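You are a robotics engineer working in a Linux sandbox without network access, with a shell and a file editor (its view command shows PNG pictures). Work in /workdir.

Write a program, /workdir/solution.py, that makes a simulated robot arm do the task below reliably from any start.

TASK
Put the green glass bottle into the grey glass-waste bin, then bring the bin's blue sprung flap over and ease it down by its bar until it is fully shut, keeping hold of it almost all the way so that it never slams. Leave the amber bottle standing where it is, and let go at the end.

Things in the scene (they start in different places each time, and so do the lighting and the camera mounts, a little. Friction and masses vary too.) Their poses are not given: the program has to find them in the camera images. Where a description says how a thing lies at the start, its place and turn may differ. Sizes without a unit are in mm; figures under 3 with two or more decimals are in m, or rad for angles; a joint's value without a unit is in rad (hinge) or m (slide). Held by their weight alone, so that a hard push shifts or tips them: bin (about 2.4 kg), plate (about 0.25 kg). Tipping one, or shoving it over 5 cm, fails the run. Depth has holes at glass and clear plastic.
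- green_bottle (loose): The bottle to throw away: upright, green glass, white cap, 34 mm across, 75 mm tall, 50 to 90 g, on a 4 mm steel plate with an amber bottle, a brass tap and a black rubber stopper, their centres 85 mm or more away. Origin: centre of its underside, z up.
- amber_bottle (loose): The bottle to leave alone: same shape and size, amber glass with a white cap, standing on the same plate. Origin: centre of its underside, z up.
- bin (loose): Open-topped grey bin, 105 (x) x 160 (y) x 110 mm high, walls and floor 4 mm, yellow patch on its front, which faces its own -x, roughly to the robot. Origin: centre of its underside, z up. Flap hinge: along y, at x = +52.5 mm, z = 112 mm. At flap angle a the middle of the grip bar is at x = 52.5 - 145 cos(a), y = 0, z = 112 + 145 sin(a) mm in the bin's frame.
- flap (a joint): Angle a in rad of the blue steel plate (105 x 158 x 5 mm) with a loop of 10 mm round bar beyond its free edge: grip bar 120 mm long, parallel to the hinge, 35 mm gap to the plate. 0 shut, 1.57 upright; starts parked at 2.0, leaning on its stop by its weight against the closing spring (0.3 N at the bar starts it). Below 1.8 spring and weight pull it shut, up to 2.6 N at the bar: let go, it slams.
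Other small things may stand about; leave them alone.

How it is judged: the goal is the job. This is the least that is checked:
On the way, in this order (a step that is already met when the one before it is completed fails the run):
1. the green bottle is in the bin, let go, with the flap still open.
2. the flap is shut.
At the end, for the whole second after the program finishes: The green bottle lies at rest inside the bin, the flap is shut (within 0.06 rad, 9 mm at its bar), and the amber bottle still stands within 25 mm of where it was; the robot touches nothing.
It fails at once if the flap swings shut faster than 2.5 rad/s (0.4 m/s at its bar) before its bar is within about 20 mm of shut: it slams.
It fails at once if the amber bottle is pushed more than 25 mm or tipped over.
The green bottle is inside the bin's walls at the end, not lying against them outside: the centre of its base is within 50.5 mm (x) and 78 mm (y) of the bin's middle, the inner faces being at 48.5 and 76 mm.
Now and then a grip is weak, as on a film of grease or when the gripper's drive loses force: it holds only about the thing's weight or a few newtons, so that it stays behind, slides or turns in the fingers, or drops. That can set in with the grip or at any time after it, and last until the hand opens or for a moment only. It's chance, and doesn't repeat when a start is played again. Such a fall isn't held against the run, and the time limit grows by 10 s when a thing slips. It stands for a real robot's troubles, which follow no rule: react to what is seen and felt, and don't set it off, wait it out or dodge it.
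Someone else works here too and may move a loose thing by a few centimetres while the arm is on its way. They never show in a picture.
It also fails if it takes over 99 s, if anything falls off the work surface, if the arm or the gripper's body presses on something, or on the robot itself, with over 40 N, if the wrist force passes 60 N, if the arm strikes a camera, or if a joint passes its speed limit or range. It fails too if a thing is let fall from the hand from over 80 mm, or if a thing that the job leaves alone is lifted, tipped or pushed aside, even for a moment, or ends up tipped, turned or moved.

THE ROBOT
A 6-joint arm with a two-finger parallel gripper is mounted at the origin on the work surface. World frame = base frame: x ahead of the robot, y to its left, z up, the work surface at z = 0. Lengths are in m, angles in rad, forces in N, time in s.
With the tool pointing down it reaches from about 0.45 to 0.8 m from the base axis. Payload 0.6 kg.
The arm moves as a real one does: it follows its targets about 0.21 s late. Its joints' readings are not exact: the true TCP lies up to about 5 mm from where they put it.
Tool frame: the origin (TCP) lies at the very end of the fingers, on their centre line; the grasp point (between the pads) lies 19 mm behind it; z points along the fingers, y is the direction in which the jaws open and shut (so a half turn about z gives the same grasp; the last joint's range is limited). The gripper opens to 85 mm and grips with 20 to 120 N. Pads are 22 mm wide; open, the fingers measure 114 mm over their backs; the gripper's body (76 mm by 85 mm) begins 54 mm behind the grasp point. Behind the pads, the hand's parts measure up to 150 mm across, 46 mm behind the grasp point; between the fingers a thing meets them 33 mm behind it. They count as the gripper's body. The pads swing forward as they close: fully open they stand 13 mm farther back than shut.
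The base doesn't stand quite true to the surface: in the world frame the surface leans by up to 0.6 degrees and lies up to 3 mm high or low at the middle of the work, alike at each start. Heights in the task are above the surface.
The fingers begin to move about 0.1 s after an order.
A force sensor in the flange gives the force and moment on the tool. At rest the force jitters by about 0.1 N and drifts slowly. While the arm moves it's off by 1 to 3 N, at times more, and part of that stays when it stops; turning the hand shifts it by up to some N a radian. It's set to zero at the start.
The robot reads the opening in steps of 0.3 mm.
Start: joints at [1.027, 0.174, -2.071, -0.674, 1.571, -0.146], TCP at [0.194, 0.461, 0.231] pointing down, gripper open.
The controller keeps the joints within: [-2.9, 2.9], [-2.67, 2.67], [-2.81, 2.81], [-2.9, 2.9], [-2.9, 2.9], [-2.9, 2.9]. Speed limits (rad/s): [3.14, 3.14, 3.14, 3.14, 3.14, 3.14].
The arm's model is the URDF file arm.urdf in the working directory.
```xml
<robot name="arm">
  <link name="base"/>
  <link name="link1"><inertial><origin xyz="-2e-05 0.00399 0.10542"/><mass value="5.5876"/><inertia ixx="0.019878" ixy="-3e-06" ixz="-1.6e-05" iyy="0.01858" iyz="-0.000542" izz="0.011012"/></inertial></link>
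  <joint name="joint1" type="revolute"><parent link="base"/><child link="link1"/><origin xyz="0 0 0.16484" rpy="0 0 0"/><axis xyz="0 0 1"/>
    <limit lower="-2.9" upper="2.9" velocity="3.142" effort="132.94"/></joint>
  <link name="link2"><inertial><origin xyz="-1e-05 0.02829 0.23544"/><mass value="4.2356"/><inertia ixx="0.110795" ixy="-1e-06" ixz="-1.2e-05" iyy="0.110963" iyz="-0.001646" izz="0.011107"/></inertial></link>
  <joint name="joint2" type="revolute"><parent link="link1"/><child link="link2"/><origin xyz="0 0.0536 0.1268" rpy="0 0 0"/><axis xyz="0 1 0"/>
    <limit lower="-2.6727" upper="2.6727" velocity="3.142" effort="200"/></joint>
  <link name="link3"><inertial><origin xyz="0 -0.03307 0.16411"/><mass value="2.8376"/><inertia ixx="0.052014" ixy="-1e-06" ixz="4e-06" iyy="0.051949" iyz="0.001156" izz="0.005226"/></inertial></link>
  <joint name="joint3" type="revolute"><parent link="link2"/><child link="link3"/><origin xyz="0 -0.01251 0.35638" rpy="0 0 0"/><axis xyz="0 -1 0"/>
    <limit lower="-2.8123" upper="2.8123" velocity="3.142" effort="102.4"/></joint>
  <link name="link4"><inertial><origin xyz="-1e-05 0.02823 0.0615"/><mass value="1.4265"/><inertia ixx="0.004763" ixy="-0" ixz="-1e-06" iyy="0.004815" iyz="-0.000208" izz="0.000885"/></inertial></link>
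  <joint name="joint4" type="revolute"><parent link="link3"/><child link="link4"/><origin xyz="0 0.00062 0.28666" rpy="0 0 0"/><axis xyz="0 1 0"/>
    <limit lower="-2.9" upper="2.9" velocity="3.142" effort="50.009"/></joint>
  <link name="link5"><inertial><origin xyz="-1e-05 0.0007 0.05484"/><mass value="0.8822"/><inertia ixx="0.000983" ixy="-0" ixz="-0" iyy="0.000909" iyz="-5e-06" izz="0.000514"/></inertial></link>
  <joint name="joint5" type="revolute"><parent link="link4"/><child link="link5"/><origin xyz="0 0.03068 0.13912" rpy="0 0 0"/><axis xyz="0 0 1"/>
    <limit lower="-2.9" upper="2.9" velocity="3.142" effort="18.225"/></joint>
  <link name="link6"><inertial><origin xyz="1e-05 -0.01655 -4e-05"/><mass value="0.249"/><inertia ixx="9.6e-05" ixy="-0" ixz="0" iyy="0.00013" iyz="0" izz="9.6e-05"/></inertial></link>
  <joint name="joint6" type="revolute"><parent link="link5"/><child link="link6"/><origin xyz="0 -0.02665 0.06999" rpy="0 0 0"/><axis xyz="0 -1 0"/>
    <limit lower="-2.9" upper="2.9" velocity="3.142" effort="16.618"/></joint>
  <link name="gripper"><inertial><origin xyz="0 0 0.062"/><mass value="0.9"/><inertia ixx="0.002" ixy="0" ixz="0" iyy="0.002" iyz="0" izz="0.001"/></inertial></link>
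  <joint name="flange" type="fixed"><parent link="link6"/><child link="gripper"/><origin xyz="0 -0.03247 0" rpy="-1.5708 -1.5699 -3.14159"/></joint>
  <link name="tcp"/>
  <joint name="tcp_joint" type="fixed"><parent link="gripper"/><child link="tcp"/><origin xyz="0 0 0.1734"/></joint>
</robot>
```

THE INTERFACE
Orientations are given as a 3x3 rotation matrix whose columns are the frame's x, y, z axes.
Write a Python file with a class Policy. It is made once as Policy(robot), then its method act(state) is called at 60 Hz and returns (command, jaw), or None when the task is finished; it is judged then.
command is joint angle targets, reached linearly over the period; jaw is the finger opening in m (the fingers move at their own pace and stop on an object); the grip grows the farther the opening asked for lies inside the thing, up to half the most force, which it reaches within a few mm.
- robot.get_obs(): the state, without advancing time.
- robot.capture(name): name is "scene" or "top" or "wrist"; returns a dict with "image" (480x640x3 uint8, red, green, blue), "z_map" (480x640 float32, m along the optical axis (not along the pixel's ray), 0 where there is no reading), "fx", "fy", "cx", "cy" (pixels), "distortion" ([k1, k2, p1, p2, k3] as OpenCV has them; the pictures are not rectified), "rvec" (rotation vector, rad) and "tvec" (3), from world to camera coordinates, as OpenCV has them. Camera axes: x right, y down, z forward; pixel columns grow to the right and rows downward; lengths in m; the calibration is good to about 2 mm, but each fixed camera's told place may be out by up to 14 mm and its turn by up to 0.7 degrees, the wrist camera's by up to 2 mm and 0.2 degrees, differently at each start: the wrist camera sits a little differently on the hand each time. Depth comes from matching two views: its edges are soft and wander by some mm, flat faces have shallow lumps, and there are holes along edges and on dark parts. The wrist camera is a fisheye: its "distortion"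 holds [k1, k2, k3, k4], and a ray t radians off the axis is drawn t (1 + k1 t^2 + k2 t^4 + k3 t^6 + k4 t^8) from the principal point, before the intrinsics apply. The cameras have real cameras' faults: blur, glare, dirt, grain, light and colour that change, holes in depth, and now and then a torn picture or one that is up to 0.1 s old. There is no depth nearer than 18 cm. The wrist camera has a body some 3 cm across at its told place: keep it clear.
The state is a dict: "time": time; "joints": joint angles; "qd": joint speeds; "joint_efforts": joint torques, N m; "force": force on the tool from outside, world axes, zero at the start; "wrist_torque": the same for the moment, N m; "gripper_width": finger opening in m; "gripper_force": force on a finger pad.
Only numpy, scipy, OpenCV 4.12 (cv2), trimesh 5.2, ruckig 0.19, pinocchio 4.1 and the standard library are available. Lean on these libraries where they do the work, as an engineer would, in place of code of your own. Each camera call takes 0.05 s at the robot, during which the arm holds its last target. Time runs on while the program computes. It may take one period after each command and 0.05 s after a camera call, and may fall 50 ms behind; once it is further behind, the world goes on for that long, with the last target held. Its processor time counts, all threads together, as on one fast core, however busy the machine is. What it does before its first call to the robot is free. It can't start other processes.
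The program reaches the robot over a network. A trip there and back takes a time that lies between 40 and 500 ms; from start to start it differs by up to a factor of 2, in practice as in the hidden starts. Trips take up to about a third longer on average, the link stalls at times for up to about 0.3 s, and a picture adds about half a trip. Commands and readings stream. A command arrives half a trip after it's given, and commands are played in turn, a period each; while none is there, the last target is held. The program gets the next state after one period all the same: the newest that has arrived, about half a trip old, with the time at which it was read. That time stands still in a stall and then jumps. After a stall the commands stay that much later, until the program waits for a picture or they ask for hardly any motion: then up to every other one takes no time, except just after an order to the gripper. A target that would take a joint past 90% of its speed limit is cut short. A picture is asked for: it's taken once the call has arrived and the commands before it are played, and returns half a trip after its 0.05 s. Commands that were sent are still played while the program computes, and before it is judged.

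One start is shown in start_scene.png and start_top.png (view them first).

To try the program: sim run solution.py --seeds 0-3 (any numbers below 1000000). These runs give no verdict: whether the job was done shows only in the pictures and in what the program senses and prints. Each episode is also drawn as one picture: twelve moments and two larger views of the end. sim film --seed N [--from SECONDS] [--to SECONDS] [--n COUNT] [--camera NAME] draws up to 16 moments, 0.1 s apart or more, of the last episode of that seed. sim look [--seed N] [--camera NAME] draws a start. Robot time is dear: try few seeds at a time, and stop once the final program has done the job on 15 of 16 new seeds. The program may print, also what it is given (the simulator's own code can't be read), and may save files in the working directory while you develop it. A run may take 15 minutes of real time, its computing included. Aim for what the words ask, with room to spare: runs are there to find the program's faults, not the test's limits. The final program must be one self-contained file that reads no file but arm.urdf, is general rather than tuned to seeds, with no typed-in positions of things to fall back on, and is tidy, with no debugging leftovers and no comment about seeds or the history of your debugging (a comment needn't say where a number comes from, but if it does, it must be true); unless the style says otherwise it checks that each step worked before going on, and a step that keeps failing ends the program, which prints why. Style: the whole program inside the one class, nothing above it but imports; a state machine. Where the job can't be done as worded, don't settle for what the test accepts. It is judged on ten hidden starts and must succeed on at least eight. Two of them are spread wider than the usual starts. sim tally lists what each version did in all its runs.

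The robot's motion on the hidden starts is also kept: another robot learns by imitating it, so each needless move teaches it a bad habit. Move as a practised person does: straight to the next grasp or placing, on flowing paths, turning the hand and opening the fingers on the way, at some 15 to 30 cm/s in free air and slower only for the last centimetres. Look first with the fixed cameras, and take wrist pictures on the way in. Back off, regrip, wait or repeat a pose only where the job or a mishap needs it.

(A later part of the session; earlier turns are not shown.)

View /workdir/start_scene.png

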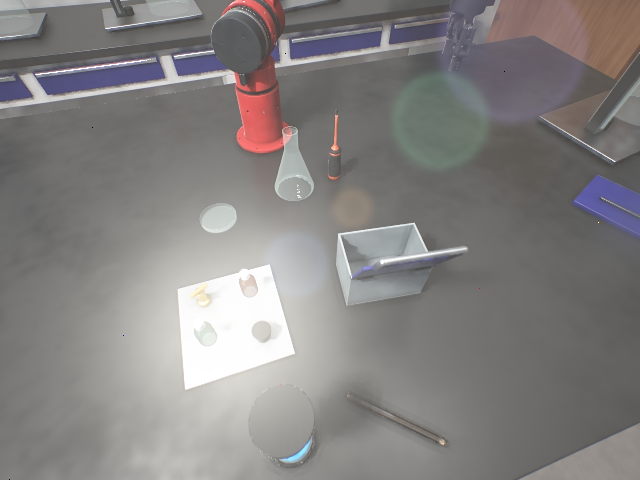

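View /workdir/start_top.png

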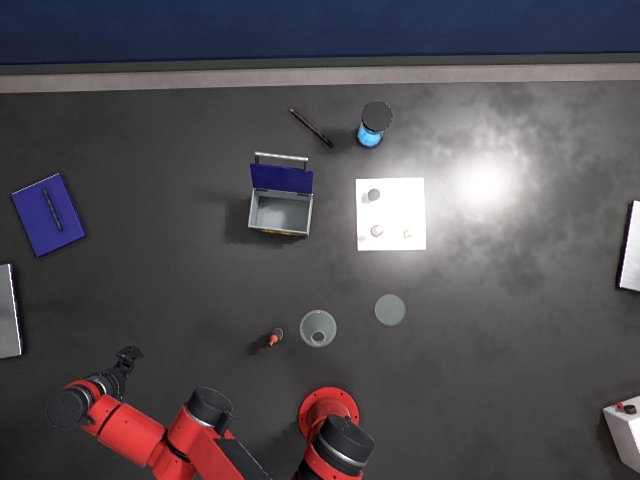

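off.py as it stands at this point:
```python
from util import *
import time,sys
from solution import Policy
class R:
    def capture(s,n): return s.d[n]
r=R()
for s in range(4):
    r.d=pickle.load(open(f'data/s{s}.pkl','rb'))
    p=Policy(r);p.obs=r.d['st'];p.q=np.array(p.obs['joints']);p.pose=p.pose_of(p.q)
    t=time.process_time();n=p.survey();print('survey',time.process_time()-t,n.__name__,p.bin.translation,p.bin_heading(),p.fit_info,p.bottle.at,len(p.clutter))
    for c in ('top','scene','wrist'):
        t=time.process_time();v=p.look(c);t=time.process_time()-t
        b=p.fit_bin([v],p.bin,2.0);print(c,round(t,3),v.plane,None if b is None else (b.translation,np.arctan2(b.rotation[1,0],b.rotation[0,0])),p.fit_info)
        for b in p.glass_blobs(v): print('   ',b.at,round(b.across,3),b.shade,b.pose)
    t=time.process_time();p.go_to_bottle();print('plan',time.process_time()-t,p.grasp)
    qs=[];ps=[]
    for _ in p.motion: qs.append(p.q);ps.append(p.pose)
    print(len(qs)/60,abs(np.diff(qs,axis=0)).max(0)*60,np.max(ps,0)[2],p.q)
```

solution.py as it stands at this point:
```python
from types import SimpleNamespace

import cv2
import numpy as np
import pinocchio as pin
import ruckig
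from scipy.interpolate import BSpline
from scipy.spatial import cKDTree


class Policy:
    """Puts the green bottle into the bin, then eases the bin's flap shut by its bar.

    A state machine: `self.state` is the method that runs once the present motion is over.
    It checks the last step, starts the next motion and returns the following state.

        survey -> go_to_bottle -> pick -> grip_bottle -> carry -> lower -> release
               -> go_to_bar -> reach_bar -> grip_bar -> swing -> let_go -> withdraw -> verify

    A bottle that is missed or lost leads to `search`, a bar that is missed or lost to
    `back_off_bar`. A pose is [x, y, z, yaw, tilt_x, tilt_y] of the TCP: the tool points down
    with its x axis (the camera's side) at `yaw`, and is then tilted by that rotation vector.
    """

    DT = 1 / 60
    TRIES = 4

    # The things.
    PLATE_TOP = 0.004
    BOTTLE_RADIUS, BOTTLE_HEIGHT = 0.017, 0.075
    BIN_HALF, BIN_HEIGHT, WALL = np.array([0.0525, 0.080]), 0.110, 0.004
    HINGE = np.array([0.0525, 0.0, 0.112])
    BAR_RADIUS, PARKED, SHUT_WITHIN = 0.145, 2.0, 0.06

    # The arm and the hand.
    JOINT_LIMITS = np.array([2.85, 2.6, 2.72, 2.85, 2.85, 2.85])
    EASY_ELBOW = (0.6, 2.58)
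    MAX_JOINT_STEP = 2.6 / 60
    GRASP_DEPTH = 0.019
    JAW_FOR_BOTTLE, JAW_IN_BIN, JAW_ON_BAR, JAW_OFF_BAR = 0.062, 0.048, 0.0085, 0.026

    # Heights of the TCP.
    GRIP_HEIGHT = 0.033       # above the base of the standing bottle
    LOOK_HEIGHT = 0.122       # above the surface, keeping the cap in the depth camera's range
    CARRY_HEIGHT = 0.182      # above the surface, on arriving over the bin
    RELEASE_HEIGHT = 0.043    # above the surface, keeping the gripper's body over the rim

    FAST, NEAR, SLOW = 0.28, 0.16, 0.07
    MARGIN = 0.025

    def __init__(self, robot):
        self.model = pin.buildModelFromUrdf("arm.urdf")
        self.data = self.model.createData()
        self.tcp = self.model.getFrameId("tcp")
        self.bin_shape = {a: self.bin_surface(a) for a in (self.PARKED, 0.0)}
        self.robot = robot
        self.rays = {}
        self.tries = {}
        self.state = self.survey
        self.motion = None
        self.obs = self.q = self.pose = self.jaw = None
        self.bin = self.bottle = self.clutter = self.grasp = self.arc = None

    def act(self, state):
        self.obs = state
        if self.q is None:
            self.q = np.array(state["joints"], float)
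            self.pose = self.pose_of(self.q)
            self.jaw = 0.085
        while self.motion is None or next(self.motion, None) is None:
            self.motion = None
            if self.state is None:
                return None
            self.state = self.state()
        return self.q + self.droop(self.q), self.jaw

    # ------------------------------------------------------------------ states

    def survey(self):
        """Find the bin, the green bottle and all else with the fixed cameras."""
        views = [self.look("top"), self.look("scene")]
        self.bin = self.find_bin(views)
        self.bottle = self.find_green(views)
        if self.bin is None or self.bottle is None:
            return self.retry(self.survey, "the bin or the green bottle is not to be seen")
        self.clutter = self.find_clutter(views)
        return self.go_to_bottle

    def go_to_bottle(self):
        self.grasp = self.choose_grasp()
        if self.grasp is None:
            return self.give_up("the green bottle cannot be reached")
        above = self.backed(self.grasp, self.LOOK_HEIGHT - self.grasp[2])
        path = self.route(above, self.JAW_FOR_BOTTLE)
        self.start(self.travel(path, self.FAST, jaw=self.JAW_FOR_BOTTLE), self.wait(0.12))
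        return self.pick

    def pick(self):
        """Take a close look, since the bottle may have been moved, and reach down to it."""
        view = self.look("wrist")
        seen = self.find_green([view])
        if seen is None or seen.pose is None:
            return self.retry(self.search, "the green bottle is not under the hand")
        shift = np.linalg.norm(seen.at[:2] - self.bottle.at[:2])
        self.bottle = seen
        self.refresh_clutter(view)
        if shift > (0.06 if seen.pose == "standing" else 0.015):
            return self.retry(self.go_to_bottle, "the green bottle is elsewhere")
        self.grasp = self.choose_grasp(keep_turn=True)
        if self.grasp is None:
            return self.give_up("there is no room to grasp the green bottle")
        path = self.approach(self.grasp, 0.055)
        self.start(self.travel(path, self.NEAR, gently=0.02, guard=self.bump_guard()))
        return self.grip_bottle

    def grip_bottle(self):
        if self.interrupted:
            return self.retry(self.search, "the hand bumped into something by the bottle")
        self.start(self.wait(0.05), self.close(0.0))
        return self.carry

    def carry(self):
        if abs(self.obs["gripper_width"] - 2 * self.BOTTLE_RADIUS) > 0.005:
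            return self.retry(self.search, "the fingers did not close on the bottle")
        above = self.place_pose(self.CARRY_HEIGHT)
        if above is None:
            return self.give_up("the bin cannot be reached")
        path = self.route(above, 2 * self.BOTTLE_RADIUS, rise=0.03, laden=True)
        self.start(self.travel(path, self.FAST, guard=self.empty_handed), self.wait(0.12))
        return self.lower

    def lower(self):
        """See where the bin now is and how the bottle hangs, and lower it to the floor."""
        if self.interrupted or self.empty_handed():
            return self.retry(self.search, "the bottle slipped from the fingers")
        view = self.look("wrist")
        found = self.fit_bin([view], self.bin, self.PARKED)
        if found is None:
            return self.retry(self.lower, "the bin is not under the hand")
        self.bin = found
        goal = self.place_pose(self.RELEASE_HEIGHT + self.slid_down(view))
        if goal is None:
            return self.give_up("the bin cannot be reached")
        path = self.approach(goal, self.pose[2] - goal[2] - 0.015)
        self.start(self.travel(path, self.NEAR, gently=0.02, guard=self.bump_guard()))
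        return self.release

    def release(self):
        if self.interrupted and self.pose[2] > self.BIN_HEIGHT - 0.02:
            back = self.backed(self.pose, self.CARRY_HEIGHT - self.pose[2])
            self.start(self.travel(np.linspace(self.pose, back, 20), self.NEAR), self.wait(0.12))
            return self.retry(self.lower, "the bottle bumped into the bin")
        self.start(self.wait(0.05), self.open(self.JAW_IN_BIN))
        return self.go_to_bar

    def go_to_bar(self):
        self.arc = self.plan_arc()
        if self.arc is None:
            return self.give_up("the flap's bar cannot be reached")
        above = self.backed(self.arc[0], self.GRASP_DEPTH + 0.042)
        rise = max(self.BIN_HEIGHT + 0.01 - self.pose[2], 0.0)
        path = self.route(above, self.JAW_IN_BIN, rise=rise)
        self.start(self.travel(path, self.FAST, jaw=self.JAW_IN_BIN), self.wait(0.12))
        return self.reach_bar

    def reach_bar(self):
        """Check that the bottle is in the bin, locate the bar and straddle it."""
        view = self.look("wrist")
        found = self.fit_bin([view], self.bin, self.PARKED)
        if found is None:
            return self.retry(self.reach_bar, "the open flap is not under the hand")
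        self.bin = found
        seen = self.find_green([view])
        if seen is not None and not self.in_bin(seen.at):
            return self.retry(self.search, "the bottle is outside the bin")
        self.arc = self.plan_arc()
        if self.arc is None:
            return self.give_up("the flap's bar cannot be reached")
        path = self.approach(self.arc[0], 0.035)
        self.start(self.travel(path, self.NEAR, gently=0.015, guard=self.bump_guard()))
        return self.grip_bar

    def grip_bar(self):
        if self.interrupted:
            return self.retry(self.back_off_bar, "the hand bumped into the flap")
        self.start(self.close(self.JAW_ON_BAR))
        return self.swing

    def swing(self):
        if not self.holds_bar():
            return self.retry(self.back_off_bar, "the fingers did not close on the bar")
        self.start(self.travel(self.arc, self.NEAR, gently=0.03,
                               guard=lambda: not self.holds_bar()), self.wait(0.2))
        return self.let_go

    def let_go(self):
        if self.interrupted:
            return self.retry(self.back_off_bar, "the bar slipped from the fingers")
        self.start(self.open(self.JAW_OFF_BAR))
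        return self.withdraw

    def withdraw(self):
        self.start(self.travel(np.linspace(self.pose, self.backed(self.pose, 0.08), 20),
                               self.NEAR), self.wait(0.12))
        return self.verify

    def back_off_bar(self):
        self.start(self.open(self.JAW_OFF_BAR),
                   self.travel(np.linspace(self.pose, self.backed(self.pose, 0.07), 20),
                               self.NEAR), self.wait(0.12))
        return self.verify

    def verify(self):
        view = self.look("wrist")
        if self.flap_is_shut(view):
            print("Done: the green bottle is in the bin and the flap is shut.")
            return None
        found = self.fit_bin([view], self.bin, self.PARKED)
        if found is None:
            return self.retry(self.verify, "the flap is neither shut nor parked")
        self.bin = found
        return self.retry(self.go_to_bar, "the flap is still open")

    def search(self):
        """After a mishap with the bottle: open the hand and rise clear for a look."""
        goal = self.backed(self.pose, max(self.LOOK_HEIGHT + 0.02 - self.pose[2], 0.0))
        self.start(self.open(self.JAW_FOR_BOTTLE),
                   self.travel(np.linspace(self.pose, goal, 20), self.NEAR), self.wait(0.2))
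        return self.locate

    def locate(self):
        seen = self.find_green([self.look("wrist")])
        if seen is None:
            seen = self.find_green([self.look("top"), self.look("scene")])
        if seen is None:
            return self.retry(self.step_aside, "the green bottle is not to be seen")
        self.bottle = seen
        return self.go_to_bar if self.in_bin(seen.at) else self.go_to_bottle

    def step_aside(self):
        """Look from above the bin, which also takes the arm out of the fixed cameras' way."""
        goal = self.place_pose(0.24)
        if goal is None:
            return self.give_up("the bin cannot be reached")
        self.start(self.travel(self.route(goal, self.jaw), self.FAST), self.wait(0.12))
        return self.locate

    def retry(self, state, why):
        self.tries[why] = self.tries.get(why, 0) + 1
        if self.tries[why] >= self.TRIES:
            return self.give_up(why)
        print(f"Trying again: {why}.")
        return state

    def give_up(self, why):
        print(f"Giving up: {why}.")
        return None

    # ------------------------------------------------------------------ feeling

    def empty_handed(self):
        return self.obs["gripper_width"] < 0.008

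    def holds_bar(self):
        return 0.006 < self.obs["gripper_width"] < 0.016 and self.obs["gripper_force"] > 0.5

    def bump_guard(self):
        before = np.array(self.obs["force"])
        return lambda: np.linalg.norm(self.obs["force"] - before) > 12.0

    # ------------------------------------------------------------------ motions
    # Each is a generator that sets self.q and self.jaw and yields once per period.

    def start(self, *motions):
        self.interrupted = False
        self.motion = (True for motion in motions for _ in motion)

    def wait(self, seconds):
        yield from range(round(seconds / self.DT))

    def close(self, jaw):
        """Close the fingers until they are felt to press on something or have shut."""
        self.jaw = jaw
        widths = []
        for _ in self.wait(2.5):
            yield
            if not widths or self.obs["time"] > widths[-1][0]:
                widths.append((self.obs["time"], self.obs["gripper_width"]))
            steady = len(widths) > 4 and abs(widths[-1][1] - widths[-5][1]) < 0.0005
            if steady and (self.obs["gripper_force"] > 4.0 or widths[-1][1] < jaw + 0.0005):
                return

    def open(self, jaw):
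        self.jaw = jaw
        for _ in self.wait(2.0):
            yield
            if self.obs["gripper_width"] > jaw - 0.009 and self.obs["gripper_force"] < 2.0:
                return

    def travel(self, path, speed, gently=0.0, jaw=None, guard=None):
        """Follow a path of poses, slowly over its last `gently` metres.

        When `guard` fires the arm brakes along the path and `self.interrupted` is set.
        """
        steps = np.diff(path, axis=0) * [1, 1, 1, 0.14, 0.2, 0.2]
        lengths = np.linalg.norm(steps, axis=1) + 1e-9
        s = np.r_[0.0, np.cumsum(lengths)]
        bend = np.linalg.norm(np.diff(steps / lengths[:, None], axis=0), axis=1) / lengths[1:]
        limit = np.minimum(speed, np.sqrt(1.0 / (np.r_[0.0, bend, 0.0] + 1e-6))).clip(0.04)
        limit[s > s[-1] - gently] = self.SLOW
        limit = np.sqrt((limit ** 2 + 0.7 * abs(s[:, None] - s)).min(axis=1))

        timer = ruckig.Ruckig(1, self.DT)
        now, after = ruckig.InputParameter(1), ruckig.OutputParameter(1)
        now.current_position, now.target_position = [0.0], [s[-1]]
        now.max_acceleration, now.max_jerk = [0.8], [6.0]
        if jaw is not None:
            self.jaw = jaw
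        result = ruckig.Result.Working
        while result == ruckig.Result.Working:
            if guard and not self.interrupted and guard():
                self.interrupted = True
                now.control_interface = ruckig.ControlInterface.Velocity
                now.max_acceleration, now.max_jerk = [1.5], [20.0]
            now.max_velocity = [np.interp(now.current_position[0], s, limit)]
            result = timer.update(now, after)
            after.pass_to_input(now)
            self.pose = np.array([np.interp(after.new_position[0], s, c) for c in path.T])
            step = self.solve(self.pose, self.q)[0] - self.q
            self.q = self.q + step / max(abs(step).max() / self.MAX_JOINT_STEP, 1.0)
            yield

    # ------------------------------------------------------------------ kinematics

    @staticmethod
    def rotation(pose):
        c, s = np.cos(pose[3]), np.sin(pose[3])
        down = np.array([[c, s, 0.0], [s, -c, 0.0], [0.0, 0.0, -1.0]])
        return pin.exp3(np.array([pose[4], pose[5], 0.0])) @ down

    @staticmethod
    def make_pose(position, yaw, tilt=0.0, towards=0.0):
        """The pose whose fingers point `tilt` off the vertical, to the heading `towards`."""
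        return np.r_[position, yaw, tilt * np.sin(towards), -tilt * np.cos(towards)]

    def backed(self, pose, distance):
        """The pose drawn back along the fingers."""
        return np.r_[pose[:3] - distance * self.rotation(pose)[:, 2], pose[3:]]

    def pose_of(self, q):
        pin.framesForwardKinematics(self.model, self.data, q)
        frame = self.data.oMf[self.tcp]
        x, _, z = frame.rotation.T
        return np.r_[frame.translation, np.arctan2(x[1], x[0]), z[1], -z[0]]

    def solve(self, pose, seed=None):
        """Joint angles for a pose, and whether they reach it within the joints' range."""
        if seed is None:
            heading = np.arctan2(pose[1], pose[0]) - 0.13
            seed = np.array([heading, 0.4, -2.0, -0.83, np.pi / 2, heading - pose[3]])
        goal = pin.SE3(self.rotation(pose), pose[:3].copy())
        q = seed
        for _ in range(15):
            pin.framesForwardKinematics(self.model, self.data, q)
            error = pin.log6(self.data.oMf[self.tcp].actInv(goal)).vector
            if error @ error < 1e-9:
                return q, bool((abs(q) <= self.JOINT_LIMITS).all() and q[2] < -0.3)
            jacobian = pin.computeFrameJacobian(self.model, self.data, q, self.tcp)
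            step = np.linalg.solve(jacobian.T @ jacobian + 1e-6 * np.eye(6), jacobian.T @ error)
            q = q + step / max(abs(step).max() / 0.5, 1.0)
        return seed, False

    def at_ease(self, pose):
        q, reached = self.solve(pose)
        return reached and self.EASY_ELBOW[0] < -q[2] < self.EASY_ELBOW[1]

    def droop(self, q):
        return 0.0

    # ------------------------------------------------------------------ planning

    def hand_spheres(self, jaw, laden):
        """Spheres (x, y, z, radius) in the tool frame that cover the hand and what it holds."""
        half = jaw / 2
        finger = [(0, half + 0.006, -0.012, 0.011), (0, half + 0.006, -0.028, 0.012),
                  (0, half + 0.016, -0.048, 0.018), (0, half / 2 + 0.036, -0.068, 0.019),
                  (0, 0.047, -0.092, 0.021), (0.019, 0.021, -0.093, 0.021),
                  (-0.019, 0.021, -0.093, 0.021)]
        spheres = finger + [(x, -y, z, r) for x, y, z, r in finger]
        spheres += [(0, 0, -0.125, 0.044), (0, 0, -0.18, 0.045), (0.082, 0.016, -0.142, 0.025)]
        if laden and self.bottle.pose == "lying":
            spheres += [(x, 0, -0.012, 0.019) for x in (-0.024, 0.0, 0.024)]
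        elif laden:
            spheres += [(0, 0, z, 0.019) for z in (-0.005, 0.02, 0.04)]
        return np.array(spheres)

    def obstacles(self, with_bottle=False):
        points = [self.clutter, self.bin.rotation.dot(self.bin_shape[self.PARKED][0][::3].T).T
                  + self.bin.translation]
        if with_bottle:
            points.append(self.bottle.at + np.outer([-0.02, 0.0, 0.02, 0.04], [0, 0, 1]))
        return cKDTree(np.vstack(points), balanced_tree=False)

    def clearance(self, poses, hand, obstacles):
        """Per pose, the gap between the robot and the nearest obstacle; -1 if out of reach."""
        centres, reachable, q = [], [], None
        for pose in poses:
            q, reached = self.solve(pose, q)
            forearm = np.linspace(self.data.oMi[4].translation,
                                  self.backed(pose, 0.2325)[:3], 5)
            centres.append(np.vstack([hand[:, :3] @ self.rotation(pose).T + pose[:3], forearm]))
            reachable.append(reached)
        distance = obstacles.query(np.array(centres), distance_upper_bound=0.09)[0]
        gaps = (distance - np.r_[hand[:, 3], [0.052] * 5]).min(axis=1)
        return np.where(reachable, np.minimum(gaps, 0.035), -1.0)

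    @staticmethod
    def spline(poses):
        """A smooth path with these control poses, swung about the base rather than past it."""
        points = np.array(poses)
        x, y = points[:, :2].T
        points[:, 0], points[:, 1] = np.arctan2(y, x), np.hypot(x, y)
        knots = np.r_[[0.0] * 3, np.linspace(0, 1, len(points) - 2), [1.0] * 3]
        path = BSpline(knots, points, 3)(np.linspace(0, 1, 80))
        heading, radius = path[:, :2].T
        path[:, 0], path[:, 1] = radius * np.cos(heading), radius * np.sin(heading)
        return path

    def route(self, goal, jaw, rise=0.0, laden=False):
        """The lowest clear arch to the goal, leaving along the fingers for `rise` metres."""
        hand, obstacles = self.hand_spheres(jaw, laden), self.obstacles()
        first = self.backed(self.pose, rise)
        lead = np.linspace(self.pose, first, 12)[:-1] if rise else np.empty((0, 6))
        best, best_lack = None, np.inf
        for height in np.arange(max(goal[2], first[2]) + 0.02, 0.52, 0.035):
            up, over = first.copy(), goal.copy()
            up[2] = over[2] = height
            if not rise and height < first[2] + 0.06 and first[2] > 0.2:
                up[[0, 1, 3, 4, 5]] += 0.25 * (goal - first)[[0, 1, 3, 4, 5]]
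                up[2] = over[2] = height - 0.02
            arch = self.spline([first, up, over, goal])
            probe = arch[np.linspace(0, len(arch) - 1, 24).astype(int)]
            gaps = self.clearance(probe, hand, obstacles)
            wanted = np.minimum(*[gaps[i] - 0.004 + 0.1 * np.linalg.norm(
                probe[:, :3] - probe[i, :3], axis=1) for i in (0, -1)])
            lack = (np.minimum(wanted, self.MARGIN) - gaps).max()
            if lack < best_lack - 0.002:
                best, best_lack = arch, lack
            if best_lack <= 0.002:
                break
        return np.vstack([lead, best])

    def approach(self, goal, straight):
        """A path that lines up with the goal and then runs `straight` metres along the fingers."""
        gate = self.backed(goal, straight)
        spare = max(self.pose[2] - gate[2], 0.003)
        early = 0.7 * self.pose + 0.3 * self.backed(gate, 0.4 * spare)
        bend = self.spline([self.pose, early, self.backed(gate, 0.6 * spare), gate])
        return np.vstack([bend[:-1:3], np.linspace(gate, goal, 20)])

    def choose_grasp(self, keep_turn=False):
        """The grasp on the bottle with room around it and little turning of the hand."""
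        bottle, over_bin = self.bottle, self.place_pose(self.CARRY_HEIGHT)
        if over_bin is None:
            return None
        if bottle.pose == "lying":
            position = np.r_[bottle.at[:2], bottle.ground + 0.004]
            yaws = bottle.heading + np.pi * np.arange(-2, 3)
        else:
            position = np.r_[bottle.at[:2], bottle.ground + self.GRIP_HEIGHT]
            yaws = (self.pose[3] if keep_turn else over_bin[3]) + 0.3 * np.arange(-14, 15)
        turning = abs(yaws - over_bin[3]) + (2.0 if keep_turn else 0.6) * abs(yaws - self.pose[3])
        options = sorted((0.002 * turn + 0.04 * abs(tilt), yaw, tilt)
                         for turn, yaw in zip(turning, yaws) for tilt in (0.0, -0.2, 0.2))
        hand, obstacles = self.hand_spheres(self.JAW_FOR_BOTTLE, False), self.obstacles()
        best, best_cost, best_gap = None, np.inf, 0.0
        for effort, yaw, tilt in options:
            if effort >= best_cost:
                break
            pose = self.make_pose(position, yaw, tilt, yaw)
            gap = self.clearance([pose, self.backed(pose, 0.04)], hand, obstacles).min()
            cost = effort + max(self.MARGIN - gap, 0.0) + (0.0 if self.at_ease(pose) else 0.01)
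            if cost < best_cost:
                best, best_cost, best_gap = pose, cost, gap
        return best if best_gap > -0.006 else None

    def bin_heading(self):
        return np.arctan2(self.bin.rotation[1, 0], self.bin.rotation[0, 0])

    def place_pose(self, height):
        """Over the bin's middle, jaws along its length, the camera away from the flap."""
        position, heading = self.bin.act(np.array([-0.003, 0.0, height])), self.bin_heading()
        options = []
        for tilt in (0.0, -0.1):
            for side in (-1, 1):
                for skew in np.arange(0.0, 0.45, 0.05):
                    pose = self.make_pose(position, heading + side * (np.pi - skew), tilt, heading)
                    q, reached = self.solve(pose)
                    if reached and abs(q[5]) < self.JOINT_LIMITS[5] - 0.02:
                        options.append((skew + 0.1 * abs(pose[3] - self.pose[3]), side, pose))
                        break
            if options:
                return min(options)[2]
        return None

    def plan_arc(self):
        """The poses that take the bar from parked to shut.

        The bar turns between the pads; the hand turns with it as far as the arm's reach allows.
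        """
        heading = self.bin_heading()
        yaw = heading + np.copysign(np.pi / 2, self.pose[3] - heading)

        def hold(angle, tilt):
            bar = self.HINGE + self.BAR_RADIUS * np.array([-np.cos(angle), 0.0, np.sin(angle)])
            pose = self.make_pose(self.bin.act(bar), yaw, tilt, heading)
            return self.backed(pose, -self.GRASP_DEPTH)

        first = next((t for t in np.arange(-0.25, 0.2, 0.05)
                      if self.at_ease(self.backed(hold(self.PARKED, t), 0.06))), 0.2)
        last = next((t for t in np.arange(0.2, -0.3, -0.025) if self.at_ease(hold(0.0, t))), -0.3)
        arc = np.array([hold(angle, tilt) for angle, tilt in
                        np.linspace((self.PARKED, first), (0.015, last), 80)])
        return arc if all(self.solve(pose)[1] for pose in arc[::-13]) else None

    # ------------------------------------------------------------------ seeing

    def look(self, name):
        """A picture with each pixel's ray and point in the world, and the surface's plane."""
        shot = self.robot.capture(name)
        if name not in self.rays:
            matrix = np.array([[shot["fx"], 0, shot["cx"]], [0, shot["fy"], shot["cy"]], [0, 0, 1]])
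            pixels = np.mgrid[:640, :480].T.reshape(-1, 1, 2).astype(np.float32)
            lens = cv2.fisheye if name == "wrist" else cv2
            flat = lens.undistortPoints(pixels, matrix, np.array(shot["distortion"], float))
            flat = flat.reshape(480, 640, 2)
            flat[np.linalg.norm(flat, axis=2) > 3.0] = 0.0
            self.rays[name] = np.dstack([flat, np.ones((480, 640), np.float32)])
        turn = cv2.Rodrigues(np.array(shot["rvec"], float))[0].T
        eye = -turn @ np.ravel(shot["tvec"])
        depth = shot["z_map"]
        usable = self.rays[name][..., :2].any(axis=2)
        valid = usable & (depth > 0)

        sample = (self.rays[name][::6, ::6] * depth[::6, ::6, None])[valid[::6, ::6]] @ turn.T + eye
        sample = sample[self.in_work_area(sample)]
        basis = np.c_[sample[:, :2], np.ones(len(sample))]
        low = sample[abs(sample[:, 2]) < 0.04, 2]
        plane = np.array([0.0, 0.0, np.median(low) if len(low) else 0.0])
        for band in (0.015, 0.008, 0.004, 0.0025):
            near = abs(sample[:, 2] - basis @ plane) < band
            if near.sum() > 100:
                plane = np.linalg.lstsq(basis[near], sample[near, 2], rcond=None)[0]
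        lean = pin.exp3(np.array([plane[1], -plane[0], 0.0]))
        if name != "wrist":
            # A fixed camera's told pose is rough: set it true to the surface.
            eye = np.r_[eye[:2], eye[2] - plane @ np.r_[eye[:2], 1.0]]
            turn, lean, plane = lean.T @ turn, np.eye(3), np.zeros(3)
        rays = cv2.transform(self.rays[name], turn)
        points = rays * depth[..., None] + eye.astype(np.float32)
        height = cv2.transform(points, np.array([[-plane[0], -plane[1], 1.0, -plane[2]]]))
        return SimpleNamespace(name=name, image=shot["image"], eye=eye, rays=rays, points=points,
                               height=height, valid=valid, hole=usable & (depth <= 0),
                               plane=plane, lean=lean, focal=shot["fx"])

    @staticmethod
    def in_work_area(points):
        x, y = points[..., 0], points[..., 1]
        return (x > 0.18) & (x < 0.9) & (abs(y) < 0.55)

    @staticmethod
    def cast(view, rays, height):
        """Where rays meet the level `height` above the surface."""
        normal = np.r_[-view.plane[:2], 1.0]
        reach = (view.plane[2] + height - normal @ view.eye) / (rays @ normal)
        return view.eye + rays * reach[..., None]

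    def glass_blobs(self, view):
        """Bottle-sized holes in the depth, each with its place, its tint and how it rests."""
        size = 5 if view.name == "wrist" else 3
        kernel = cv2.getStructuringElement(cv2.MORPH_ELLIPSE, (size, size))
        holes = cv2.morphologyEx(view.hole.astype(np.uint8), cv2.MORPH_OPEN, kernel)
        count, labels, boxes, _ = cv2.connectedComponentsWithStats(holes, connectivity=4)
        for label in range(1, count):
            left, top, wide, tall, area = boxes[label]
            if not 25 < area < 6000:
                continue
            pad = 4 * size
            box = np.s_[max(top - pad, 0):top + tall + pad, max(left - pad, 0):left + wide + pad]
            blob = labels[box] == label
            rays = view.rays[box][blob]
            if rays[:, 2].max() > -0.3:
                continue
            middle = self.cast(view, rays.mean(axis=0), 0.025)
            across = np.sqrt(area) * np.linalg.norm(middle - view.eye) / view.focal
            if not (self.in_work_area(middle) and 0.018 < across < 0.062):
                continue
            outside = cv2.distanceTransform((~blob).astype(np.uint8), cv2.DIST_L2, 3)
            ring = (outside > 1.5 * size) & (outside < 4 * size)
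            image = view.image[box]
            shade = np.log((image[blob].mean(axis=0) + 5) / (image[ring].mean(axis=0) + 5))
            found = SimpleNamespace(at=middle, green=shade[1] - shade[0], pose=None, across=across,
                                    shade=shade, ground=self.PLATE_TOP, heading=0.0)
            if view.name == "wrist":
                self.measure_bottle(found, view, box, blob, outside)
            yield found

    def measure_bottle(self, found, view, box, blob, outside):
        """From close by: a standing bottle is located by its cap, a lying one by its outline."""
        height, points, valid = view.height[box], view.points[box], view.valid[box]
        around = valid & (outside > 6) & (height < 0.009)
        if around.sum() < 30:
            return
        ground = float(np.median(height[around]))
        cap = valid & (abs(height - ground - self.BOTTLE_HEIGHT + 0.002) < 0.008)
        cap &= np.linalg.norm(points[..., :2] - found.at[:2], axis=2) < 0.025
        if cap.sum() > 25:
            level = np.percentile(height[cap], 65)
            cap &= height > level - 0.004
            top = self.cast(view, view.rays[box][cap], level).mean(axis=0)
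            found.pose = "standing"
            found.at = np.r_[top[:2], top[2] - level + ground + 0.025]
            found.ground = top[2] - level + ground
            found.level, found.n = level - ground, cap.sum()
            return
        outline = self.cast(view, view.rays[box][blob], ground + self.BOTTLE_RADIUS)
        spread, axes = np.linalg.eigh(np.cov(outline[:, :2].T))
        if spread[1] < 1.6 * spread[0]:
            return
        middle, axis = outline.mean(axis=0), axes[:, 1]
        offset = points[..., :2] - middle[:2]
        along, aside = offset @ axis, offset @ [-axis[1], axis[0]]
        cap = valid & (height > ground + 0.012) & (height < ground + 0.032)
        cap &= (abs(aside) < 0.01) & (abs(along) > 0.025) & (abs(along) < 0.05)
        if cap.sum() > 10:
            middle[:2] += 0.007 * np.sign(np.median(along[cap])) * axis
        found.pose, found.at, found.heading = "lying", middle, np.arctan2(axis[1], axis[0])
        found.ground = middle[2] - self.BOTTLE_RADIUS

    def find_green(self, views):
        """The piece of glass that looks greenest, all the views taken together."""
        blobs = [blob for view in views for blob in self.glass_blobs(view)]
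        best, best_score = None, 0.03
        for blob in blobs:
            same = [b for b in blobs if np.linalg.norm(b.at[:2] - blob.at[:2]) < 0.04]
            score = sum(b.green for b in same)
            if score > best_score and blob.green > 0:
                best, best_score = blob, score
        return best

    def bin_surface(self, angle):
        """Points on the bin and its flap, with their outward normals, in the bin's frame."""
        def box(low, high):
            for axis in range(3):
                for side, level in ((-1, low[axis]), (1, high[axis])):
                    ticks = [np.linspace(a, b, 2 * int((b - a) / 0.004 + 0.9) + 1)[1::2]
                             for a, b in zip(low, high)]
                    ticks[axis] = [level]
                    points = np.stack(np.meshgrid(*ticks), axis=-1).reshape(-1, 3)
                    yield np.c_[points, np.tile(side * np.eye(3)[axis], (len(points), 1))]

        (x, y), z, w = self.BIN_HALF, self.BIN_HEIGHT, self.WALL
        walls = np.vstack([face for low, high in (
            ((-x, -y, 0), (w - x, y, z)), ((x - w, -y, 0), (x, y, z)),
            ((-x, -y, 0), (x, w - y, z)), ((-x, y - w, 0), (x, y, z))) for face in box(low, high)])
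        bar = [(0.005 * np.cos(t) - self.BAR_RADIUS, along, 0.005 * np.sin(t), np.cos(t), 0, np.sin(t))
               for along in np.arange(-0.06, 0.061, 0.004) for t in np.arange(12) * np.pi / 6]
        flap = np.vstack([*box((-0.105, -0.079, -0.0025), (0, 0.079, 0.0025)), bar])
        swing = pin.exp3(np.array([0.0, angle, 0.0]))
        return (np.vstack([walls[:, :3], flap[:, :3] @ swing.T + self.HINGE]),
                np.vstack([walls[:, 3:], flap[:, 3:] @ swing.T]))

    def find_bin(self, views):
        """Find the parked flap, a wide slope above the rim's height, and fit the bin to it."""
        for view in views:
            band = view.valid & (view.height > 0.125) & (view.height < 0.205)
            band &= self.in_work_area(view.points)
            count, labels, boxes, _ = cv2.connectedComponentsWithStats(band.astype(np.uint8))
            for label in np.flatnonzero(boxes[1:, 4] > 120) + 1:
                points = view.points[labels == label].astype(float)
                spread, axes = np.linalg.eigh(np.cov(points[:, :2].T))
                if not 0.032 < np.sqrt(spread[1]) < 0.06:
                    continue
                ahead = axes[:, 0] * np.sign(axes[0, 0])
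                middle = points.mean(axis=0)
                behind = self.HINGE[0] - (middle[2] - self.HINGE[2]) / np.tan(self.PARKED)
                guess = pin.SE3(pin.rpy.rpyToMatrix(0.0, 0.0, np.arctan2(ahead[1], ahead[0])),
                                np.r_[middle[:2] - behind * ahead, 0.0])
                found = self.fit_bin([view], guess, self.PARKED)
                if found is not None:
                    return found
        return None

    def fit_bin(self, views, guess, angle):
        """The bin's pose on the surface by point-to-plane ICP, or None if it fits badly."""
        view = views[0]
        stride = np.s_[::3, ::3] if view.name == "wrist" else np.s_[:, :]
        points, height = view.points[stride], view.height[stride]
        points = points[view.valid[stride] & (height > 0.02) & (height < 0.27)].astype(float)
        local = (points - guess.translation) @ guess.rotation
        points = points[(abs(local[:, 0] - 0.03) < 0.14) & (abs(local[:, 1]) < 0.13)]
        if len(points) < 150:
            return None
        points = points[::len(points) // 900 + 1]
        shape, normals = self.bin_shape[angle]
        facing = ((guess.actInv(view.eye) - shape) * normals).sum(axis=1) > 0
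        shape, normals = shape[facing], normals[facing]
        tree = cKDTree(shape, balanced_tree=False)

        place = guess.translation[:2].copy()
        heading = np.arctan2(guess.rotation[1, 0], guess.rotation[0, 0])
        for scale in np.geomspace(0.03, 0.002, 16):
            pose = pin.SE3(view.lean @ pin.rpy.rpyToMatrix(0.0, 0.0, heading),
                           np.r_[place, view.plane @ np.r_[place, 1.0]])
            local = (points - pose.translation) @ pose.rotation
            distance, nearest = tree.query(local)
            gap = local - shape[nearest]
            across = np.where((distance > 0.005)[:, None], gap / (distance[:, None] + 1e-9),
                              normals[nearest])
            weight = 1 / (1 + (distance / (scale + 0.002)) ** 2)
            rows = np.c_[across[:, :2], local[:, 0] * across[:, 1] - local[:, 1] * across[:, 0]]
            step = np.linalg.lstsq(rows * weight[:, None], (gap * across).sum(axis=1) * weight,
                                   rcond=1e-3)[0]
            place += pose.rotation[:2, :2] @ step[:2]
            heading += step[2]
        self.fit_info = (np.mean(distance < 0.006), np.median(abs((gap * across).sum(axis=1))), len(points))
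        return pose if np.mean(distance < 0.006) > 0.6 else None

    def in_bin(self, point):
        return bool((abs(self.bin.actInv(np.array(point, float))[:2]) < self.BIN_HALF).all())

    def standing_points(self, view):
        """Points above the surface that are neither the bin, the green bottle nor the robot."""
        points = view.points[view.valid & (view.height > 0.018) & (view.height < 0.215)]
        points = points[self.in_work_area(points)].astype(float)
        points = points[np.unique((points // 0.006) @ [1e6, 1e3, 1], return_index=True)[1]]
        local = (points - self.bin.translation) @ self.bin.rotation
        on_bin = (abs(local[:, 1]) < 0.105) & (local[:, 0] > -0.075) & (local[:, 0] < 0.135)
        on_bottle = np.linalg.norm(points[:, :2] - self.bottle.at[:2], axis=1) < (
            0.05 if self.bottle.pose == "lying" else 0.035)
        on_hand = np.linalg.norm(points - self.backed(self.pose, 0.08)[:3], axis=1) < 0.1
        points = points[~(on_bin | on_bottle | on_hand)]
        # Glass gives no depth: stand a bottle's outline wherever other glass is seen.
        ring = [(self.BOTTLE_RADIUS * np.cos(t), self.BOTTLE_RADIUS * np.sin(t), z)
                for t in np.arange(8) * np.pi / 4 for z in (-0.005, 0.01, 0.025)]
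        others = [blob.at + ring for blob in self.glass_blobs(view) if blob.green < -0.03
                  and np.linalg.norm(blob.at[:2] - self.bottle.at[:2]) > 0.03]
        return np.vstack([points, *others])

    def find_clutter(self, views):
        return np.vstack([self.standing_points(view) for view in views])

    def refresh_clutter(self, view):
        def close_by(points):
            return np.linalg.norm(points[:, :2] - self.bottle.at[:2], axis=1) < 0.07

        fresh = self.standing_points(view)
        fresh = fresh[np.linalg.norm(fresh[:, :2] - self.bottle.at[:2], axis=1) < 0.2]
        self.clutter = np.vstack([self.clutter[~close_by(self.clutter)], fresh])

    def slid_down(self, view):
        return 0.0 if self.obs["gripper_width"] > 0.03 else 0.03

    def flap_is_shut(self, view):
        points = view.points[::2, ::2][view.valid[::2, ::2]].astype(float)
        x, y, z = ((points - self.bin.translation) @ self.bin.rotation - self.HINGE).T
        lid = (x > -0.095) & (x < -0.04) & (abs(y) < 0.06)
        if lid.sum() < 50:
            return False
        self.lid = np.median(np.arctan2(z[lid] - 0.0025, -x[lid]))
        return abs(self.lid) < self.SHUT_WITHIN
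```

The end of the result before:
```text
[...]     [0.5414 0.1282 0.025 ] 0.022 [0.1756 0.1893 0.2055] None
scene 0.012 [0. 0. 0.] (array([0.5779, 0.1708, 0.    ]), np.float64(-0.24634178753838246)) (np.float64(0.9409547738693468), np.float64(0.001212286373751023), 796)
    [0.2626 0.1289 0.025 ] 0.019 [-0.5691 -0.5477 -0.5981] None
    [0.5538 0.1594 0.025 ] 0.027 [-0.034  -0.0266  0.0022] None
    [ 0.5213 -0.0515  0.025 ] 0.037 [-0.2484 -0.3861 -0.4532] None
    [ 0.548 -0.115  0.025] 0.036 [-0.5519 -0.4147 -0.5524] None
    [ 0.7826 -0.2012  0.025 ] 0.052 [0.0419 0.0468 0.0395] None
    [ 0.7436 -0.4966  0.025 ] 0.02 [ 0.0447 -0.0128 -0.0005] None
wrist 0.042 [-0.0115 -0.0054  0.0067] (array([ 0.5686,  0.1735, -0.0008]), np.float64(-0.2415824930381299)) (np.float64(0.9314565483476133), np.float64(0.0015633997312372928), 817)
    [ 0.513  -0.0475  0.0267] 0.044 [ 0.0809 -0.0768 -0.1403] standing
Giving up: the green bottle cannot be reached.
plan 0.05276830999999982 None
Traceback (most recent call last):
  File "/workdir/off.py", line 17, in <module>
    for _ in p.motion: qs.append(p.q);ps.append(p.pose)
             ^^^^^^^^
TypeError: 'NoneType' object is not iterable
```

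```bash
cd /workdir; python - <<'E'
s=open('solution.py').read()
s=s.replace("(image[ring].mean(axis=0) + 5))","(np.median(image[ring], axis=0) + 5))")
s=s.replace("green=shade[1] - shade[0], pose","green=shade[1] - max(shade[0], shade[2]), pose")
open('solution.py','w').write(s)
E
python off.py; sed -i 's/turn, lean, plane = lean.T @ turn, np.eye(3), np.zeros(3)/pass/; s/^            eye = np.r_\[eye\[:2\], eye/            #eye = np.r_[eye[:2], eye/' solution.py;  python off.py | grep -E "^(top|scene|wrist)"
```

```text
survey 0.15944930400000001 go_to_bottle [0.5951 0.181  0.    ] -0.2451505312820055 (np.float64(0.8042253521126761), np.float64(0.0018401314681877104), 710) [ 0.5612 -0.1047  0.025 ] 1749
top 0.009 [0. 0. 0.] (array([0.5951, 0.181 , 0.    ]), np.float64(-0.24515053119375438)) (np.float64(0.8042253521126761), np.float64(0.0018401314678373052), 710)
    [ 0.8325 -0.1344  0.025 ] 0.062 [0.3224 0.6955 0.7963] None
    [0.7709 0.2639 0.025 ] 0.028 [0.0987 0.0979 0.1608] None
    [0.7593 0.2288 0.025 ] 0.028 [0.3376 0.3325 0.1716] None
    [0.7454 0.1386 0.025 ] 0.027 [0.4343 0.4061 0.3479] None
    [ 0.6784 -0.4466  0.025 ] 0.022 [-0.0019 -0.0054 -0.0092] None
    [ 0.5612 -0.1047  0.025 ] 0.029 [-0.4883 -0.3911 -0.4625] None
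    [0.5534 0.1952 0.025 ] 0.023 [0.351  0.3382 0.291 ] None
    [ 0.5358 -0.0412  0.025 ] 0.027 [-0.3746 -0.4598 -0.4855] None
    [0.5414 0.1282 0.025 ] 0.022 [0.2236 0.2546 0.27  ] None
scene 0.012 [0. 0. 0.] (array([0.5779, 0.1708, 0.    ]), np.float64(-0.24634178753838246)) (np.float64(0.9409547738693468), np.float64(0.001212286373751023), 796)
    [0.2626 0.1289 0.025 ] 0.019 [-0.6157 -0.6028 -0.6575] None
    [0.5538 0.1594 0.025 ] 0.027 [0.0085 0.0144 0.0417] None
    [ 0.5213 -0.0515  0.025 ] 0.037 [-0.3788 -0.5203 -0.5892] None
    [ 0.548 -0.115  0.025] 0.036 [-0.5669 -0.4271 -0.5645] None
    [ 0.7826 -0.2012  0.025 ] 0.052 [0.0101 0.0174 0.0159] None
    [ 0.7436 -0.4966  0.025 ] 0.02 [ 0.0279 -0.0225 -0.0123] None
wrist 0.037 [-0.0115 -0.0054  0.0067] (array([ 0.5686,  0.1735, -0.0008]), np.float64(-0.2415824930381299)) (np.float64(0.9314565483476133), np.float64(0.0015633997312372928), 817)
    [ 0.513  -0.0475  0.0267] 0.044 [ 0.1255 -0.0375 -0.0918] standing
plan 0.024584479000000048 [ 0.5612 -0.1047  0.037  -0.4036 -0.     -0.    ]
3.3333333333333335 [0.557  0.374  0.1664 0.3938 0.0066 0.0987] 0.2262096616012037 [-0.3115  0.5766 -1.9606 -0.9663  1.5708  0.0912]
survey 0.16546044500000012 go_to_bottle [ 0.44   -0.0361  0.    ] 0.21354510047044598 (np.float64(0.7680763983628922), np.float64(0.0022097248810753487), 733) [0.5021 0.2435 0.025 ] 1189
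top 0.01 [0. 0. 0.] (array([ 0.44  , -0.0361,  0.    ]), np.float64(0.21354510046877054)) (np.float64(0.7680763983628922), np.float64(0.002209724881086782), 733)
    [ 0.8129 -0.1252  0.025 ] 0.06 [0.3487 0.6761 0.7131] None
    [ 0.5866 -0.0535  0.025 ] 0.047 [0.1293 0.1369 0.0827] None
    [0.5525 0.0619 0.025 ] 0.019 [0.001  0.0143 0.025 ] None
    [0.5603 0.0359 0.025 ] 0.02 [0.3306 0.3067 0.2576] None
    [0.5021 0.2435 0.025 ] 0.029 [-0.3755 -0.2687 -0.332 ] None
    [0.3924 0.2597 0.025 ] 0.03 [-0.2453 -0.2925 -0.3022] None
scene 0.011 [0. 0. 0.] (array([ 0.4425, -0.0485,  0.    ]), np.float64(0.22572203806599847)) (np.float64(0.9443757725587144), np.float64(0.0009582755010953377), 809)
    [0.3934 0.252  0.025 ] 0.043 [-0.2273 -0.317  -0.3663] None
    [ 0.3681 -0.0125  0.025 ] 0.061 [0.3094 0.3108 0.2624] None
    [0.5065 0.2355 0.025 ] 0.042 [-0.4355 -0.3589 -0.4344] None
    [ 0.7825 -0.1894  0.025 ] 0.055 [-0.0411 -0.0395 -0.0351] None
wrist 0.036 [-0.0101 -0.0064  0.0052] (array([ 0.4315, -0.05  ,  0.0012]), np.float64(0.21702847445775153)) (np.float64(0.9077809798270894), np.float64(0.0012889180961554794), 347)
    [0.4935 0.2377 0.0246] 0.041 [-0.1282  0.1374 -0.0392] standing
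    [0.3817 0.2536 0.028 ] 0.039 [-0.1636 -0.4117 -0.53  ] standing
plan 0.00968541700000003 [ 0.5021  0.2435  0.037  -2.028  -0.      0.    ]
2.8833333333333333 [0.3496 0.517  0.1349 0.6546 0.0041 1.203 ] 0.2456620418026456 [ 0.3214  0.5543 -2.0094 -0.993   1.5708  2.3486]
survey 0.154260909 go_to_bottle [0.4369 0.0516 0.    ] -0.22245606679793292 (np.float64(0.7705882352941177), np.float64(0.00189824909713258), 680) [ 0.4789 -0.2873  0.025 ] 1459
top 0.01 [0. 0. 0.] (array([0.4369, 0.0516, 0.    ]), np.float64(-0.22245606891408157)) (np.float64(0.7705882352941177), np.float64(0.001898249310031052), 680)
    [ 0.8965 -0.1169  0.025 ] 0.018 [-0.0398 -0.0684 -0.0391] None
    [ 0.8209 -0.1337  0.025 ] 0.056 [0.4323 0.9101 1.1172] None
    [0.5731 0.1026 0.025 ] 0.033 [0.0313 0.0227 0.1016] None
    [0.5594 0.0135 0.025 ] 0.041 [0.2519 0.243  0.137 ] None
    [ 0.5775 -0.0056  0.025 ] 0.021 [0.1521 0.1078 0.0451] None
    [ 0.5383 -0.0487  0.025 ] 0.029 [-0.0403 -0.0268  0.0824] None
    [ 0.5159 -0.1868  0.025 ] 0.031 [-0.321  -0.507  -0.5789] None
    [ 0.4789 -0.2873  0.025 ] 0.032 [-0.3982 -0.313  -0.383 ] None
    [0.3722 0.0096 0.025 ] 0.019 [0.5102 0.51   0.5495] None
    [0.2249 0.5202 0.025 ] 0.018 [-0.3594 -0.3499 -0.3546] None
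    [0.2149 0.5395 0.025 ] 0.026 [-1.0427 -1.0343 -1.0456] None
scene 0.011 [0. 0. 0.] (array([0.4194, 0.0545, 0.    ]), np.float64(-0.1979902488512558)) (np.float64(0.9172056921086675), np.float64(0.0011226845926656584), 773)
    [0.3595 0.1976 0.025 ] 0.026 [0.1791 0.1737 0.2658] None
    [ 0.3306 -0.0144  0.025 ] 0.042 [0.075  0.1287 0.1915] None
    [0.3493 0.1123 0.025 ] 0.032 [0.0572 0.062  0.1175] None
    [ 0.4613 -0.291   0.025 ] 0.043 [-0.4369 -0.3409 -0.4589] None
    [ 0.501  -0.1905  0.025 ] 0.039 [-0.4879 -0.7388 -0.8781] None
    [ 0.7734 -0.1919  0.025 ] 0.051 [0.0353 0.0404 0.0402] None
    [ 0.8393 -0.1301  0.025 ] 0.028 [0.2323 0.5476 0.7049] None
wrist 0.041 [-0.0073 -0.0065  0.0044] (array([0.4175, 0.042 , 0.0011]), np.float64(-0.20772889300427)) (np.float64(0.9126853377265239), np.float64(0.0014001159827055493), 607)
    [ 0.5222 -0.2763  0.019 ] 0.024 [ 0.2559  0.1733 -0.0168] lying
plan 0.018316584000000136 [ 0.4789 -0.2873  0.037   0.6691  0.     -0.    ]
4.216666666666667 [0.5377 0.5309 0.3103 0.7564 0.0063 0.378 ] 0.30982216861916906 [-0.6703  0.5551 -2.0078 -0.992   1.5708 -1.3404]
survey 0.14243876899999997 go_to_bottle [ 0.5811 -0.1008  0.    ] 0.05197071450828669 (np.float64(0.8195754716981132), np.float64(0.0017445626257185426), 848) [0.5059 0.1616 0.025 ] 1711
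top 0.009 [0. 0. 0.] (array([ 0.581 , -0.1007,  0.    ]), np.float64(0.049480996804998525)) (np.float64(0.8290094339622641), np.float64(0.001769363714253987), 848)
    [ 0.8903 -0.1967  0.025 ] 0.03 [-0.0429 -0.0494 -0.0403] None
    [ 0.8187 -0.1327  0.025 ] 0.057 [0.352  0.7929 0.8832] None
    [ 0.7464 -0.1004  0.025 ] 0.044 [0.4863 0.4538 0.3024] None
    [ 0.7298 -0.0342  0.025 ] 0.025 [0.0552 0.0324 0.1644] None
    [ 0.7226 -0.1328  0.025 ] 0.019 [0.1036 0.1017 0.0811] None
    [0.5347 0.2502 0.025 ] 0.03 [-0.1833 -0.2654 -0.268 ] None
    [0.5059 0.1616 0.025 ] 0.028 [-0.344  -0.3061 -0.3248] None
    [0.2082 0.5298 0.025 ] 0.022 [-0.4255 -0.3933 -0.3849] None
scene 0.01 [0. 0. 0.] (array([ 0.5703, -0.0984,  0.    ]), np.float64(0.03758797770847256)) (np.float64(0.9628647214854111), np.float64(0.0009741927362405395), 754)
    [0.4945 0.1647 0.025 ] 0.04 [-0.4811 -0.3381 -0.484 ] None
    [0.5242 0.2535 0.025 ] 0.042 [-0.275  -0.5051 -0.6172] None
    [ 0.5479 -0.1318  0.025 ] 0.059 [0.1176 0.1223 0.1263] None
    [ 0.7759 -0.1817  0.025 ] 0.05 [-0.073  -0.0707 -0.0697] None
    [ 0.845  -0.1329  0.025 ] 0.023 [0.2382 0.5012 0.5798] None
wrist 0.035 [-0.0105 -0.0065  0.0054] (array([ 0.5641, -0.1094,  0.0002]), np.float64(0.0358091552862811)) (np.float64(0.8901408450704226), np.float64(0.001642078401814781), 355)
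    [0.5169 0.248  0.027 ] 0.041 [-0.2529 -0.4167 -0.49  ] standing
    [0.4875 0.1596 0.0253] 0.042 [-0.114   0.0134 -0.0859] standing
plan 0.008956837000000384 [ 0.5059  0.1616  0.037  -0.6896 -0.     -0.    ]
2.55 [0.487  0.4787 0.1013 0.5767 0.0054 0.566 ] 0.22619195954906957 [ 0.1724  0.5092 -2.1089 -1.0473  1.5708  0.8612]
top 0.01 [-0.0104 -0.0033  0.0096] (array([0.5823, 0.1765, 0.003 ]), np.float64(-0.24469135815071447)) (np.float64(0.795774647887324), np.float64(0.001851828648208223), 710)
scene 0.012 [-0.0153  0.0033  0.0224] (array([0.5679, 0.1729, 0.0143]), np.float64(-0.24623073171715668)) (np.float64(0.9345088161209067), np.float64(0.0012027122490576728), 794)
wrist 0.044 [-0.0115 -0.0054  0.0067] (array([ 0.5686,  0.1735, -0.0008]), np.float64(-0.24158341890611207)) (np.float64(0.9303178484107579), np.float64(0.0015638125088514462), 818)
top 0.007 [-0.0121  0.0061  0.0076] (array([ 0.425 , -0.0286,  0.0023]), np.float64(0.21402038610164648)) (np.float64(0.7660738714090287), np.float64(0.002325080285437875), 731)
scene 0.008 [-0.0058  0.0011 -0.0016] (array([ 0.439 , -0.0479, -0.0042]), np.float64(0.22532367658573876)) (np.float64(0.9493201483312732), np.float64(0.0009312638163883197), 809)
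wrist 0.033 [-0.0101 -0.0064  0.0052] (array([ 0.4315, -0.05  ,  0.0012]), np.float64(0.21703067868400566)) (np.float64(0.9104046242774566), np.float64(0.0012712075429035475), 346)
top 0.008 [-0.0041 -0.0023  0.0176] (array([0.4318, 0.0487, 0.0158]), np.float64(-0.22245696849347008)) (np.float64(0.7705882352941177), np.float64(0.0019044368132009996), 680)
scene 0.007 [-0.0079  0.0057 -0.0007] (array([ 0.4136,  0.0548, -0.0037]), np.float64(-0.19992443386813574)) (np.float64(0.9146183699870634), np.float64(0.0011465809856513118), 773)
wrist 0.03 [-0.0073 -0.0065  0.0044] (array([0.4175, 0.042 , 0.0011]), np.float64(-0.20772889301124728)) (np.float64(0.9126853377265239), np.float64(0.0014001159825905996), 607)
top 0.012 [-0.0102 -0.0133  0.0139] (array([ 0.5683, -0.1178,  0.0097]), np.float64(0.050364453566341866)) (np.float64(0.8248520710059172), np.float64(0.0016709456231390057), 845)
scene 0.009 [-0.0046 -0.0092 -0.0006] (array([ 0.5673, -0.1038, -0.0022]), np.float64(0.03952665775339497)) (np.float64(0.9628647214854111), np.float64(0.00091205203430319), 754)
wrist 0.041 [-0.0105 -0.0065  0.0054] (array([ 0.5641, -0.1094,  0.0002]), np.float64(0.03580867325985728)) (np.float64(0.8901408450704226), np.float64(0.0016421199339768516), 355)
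```

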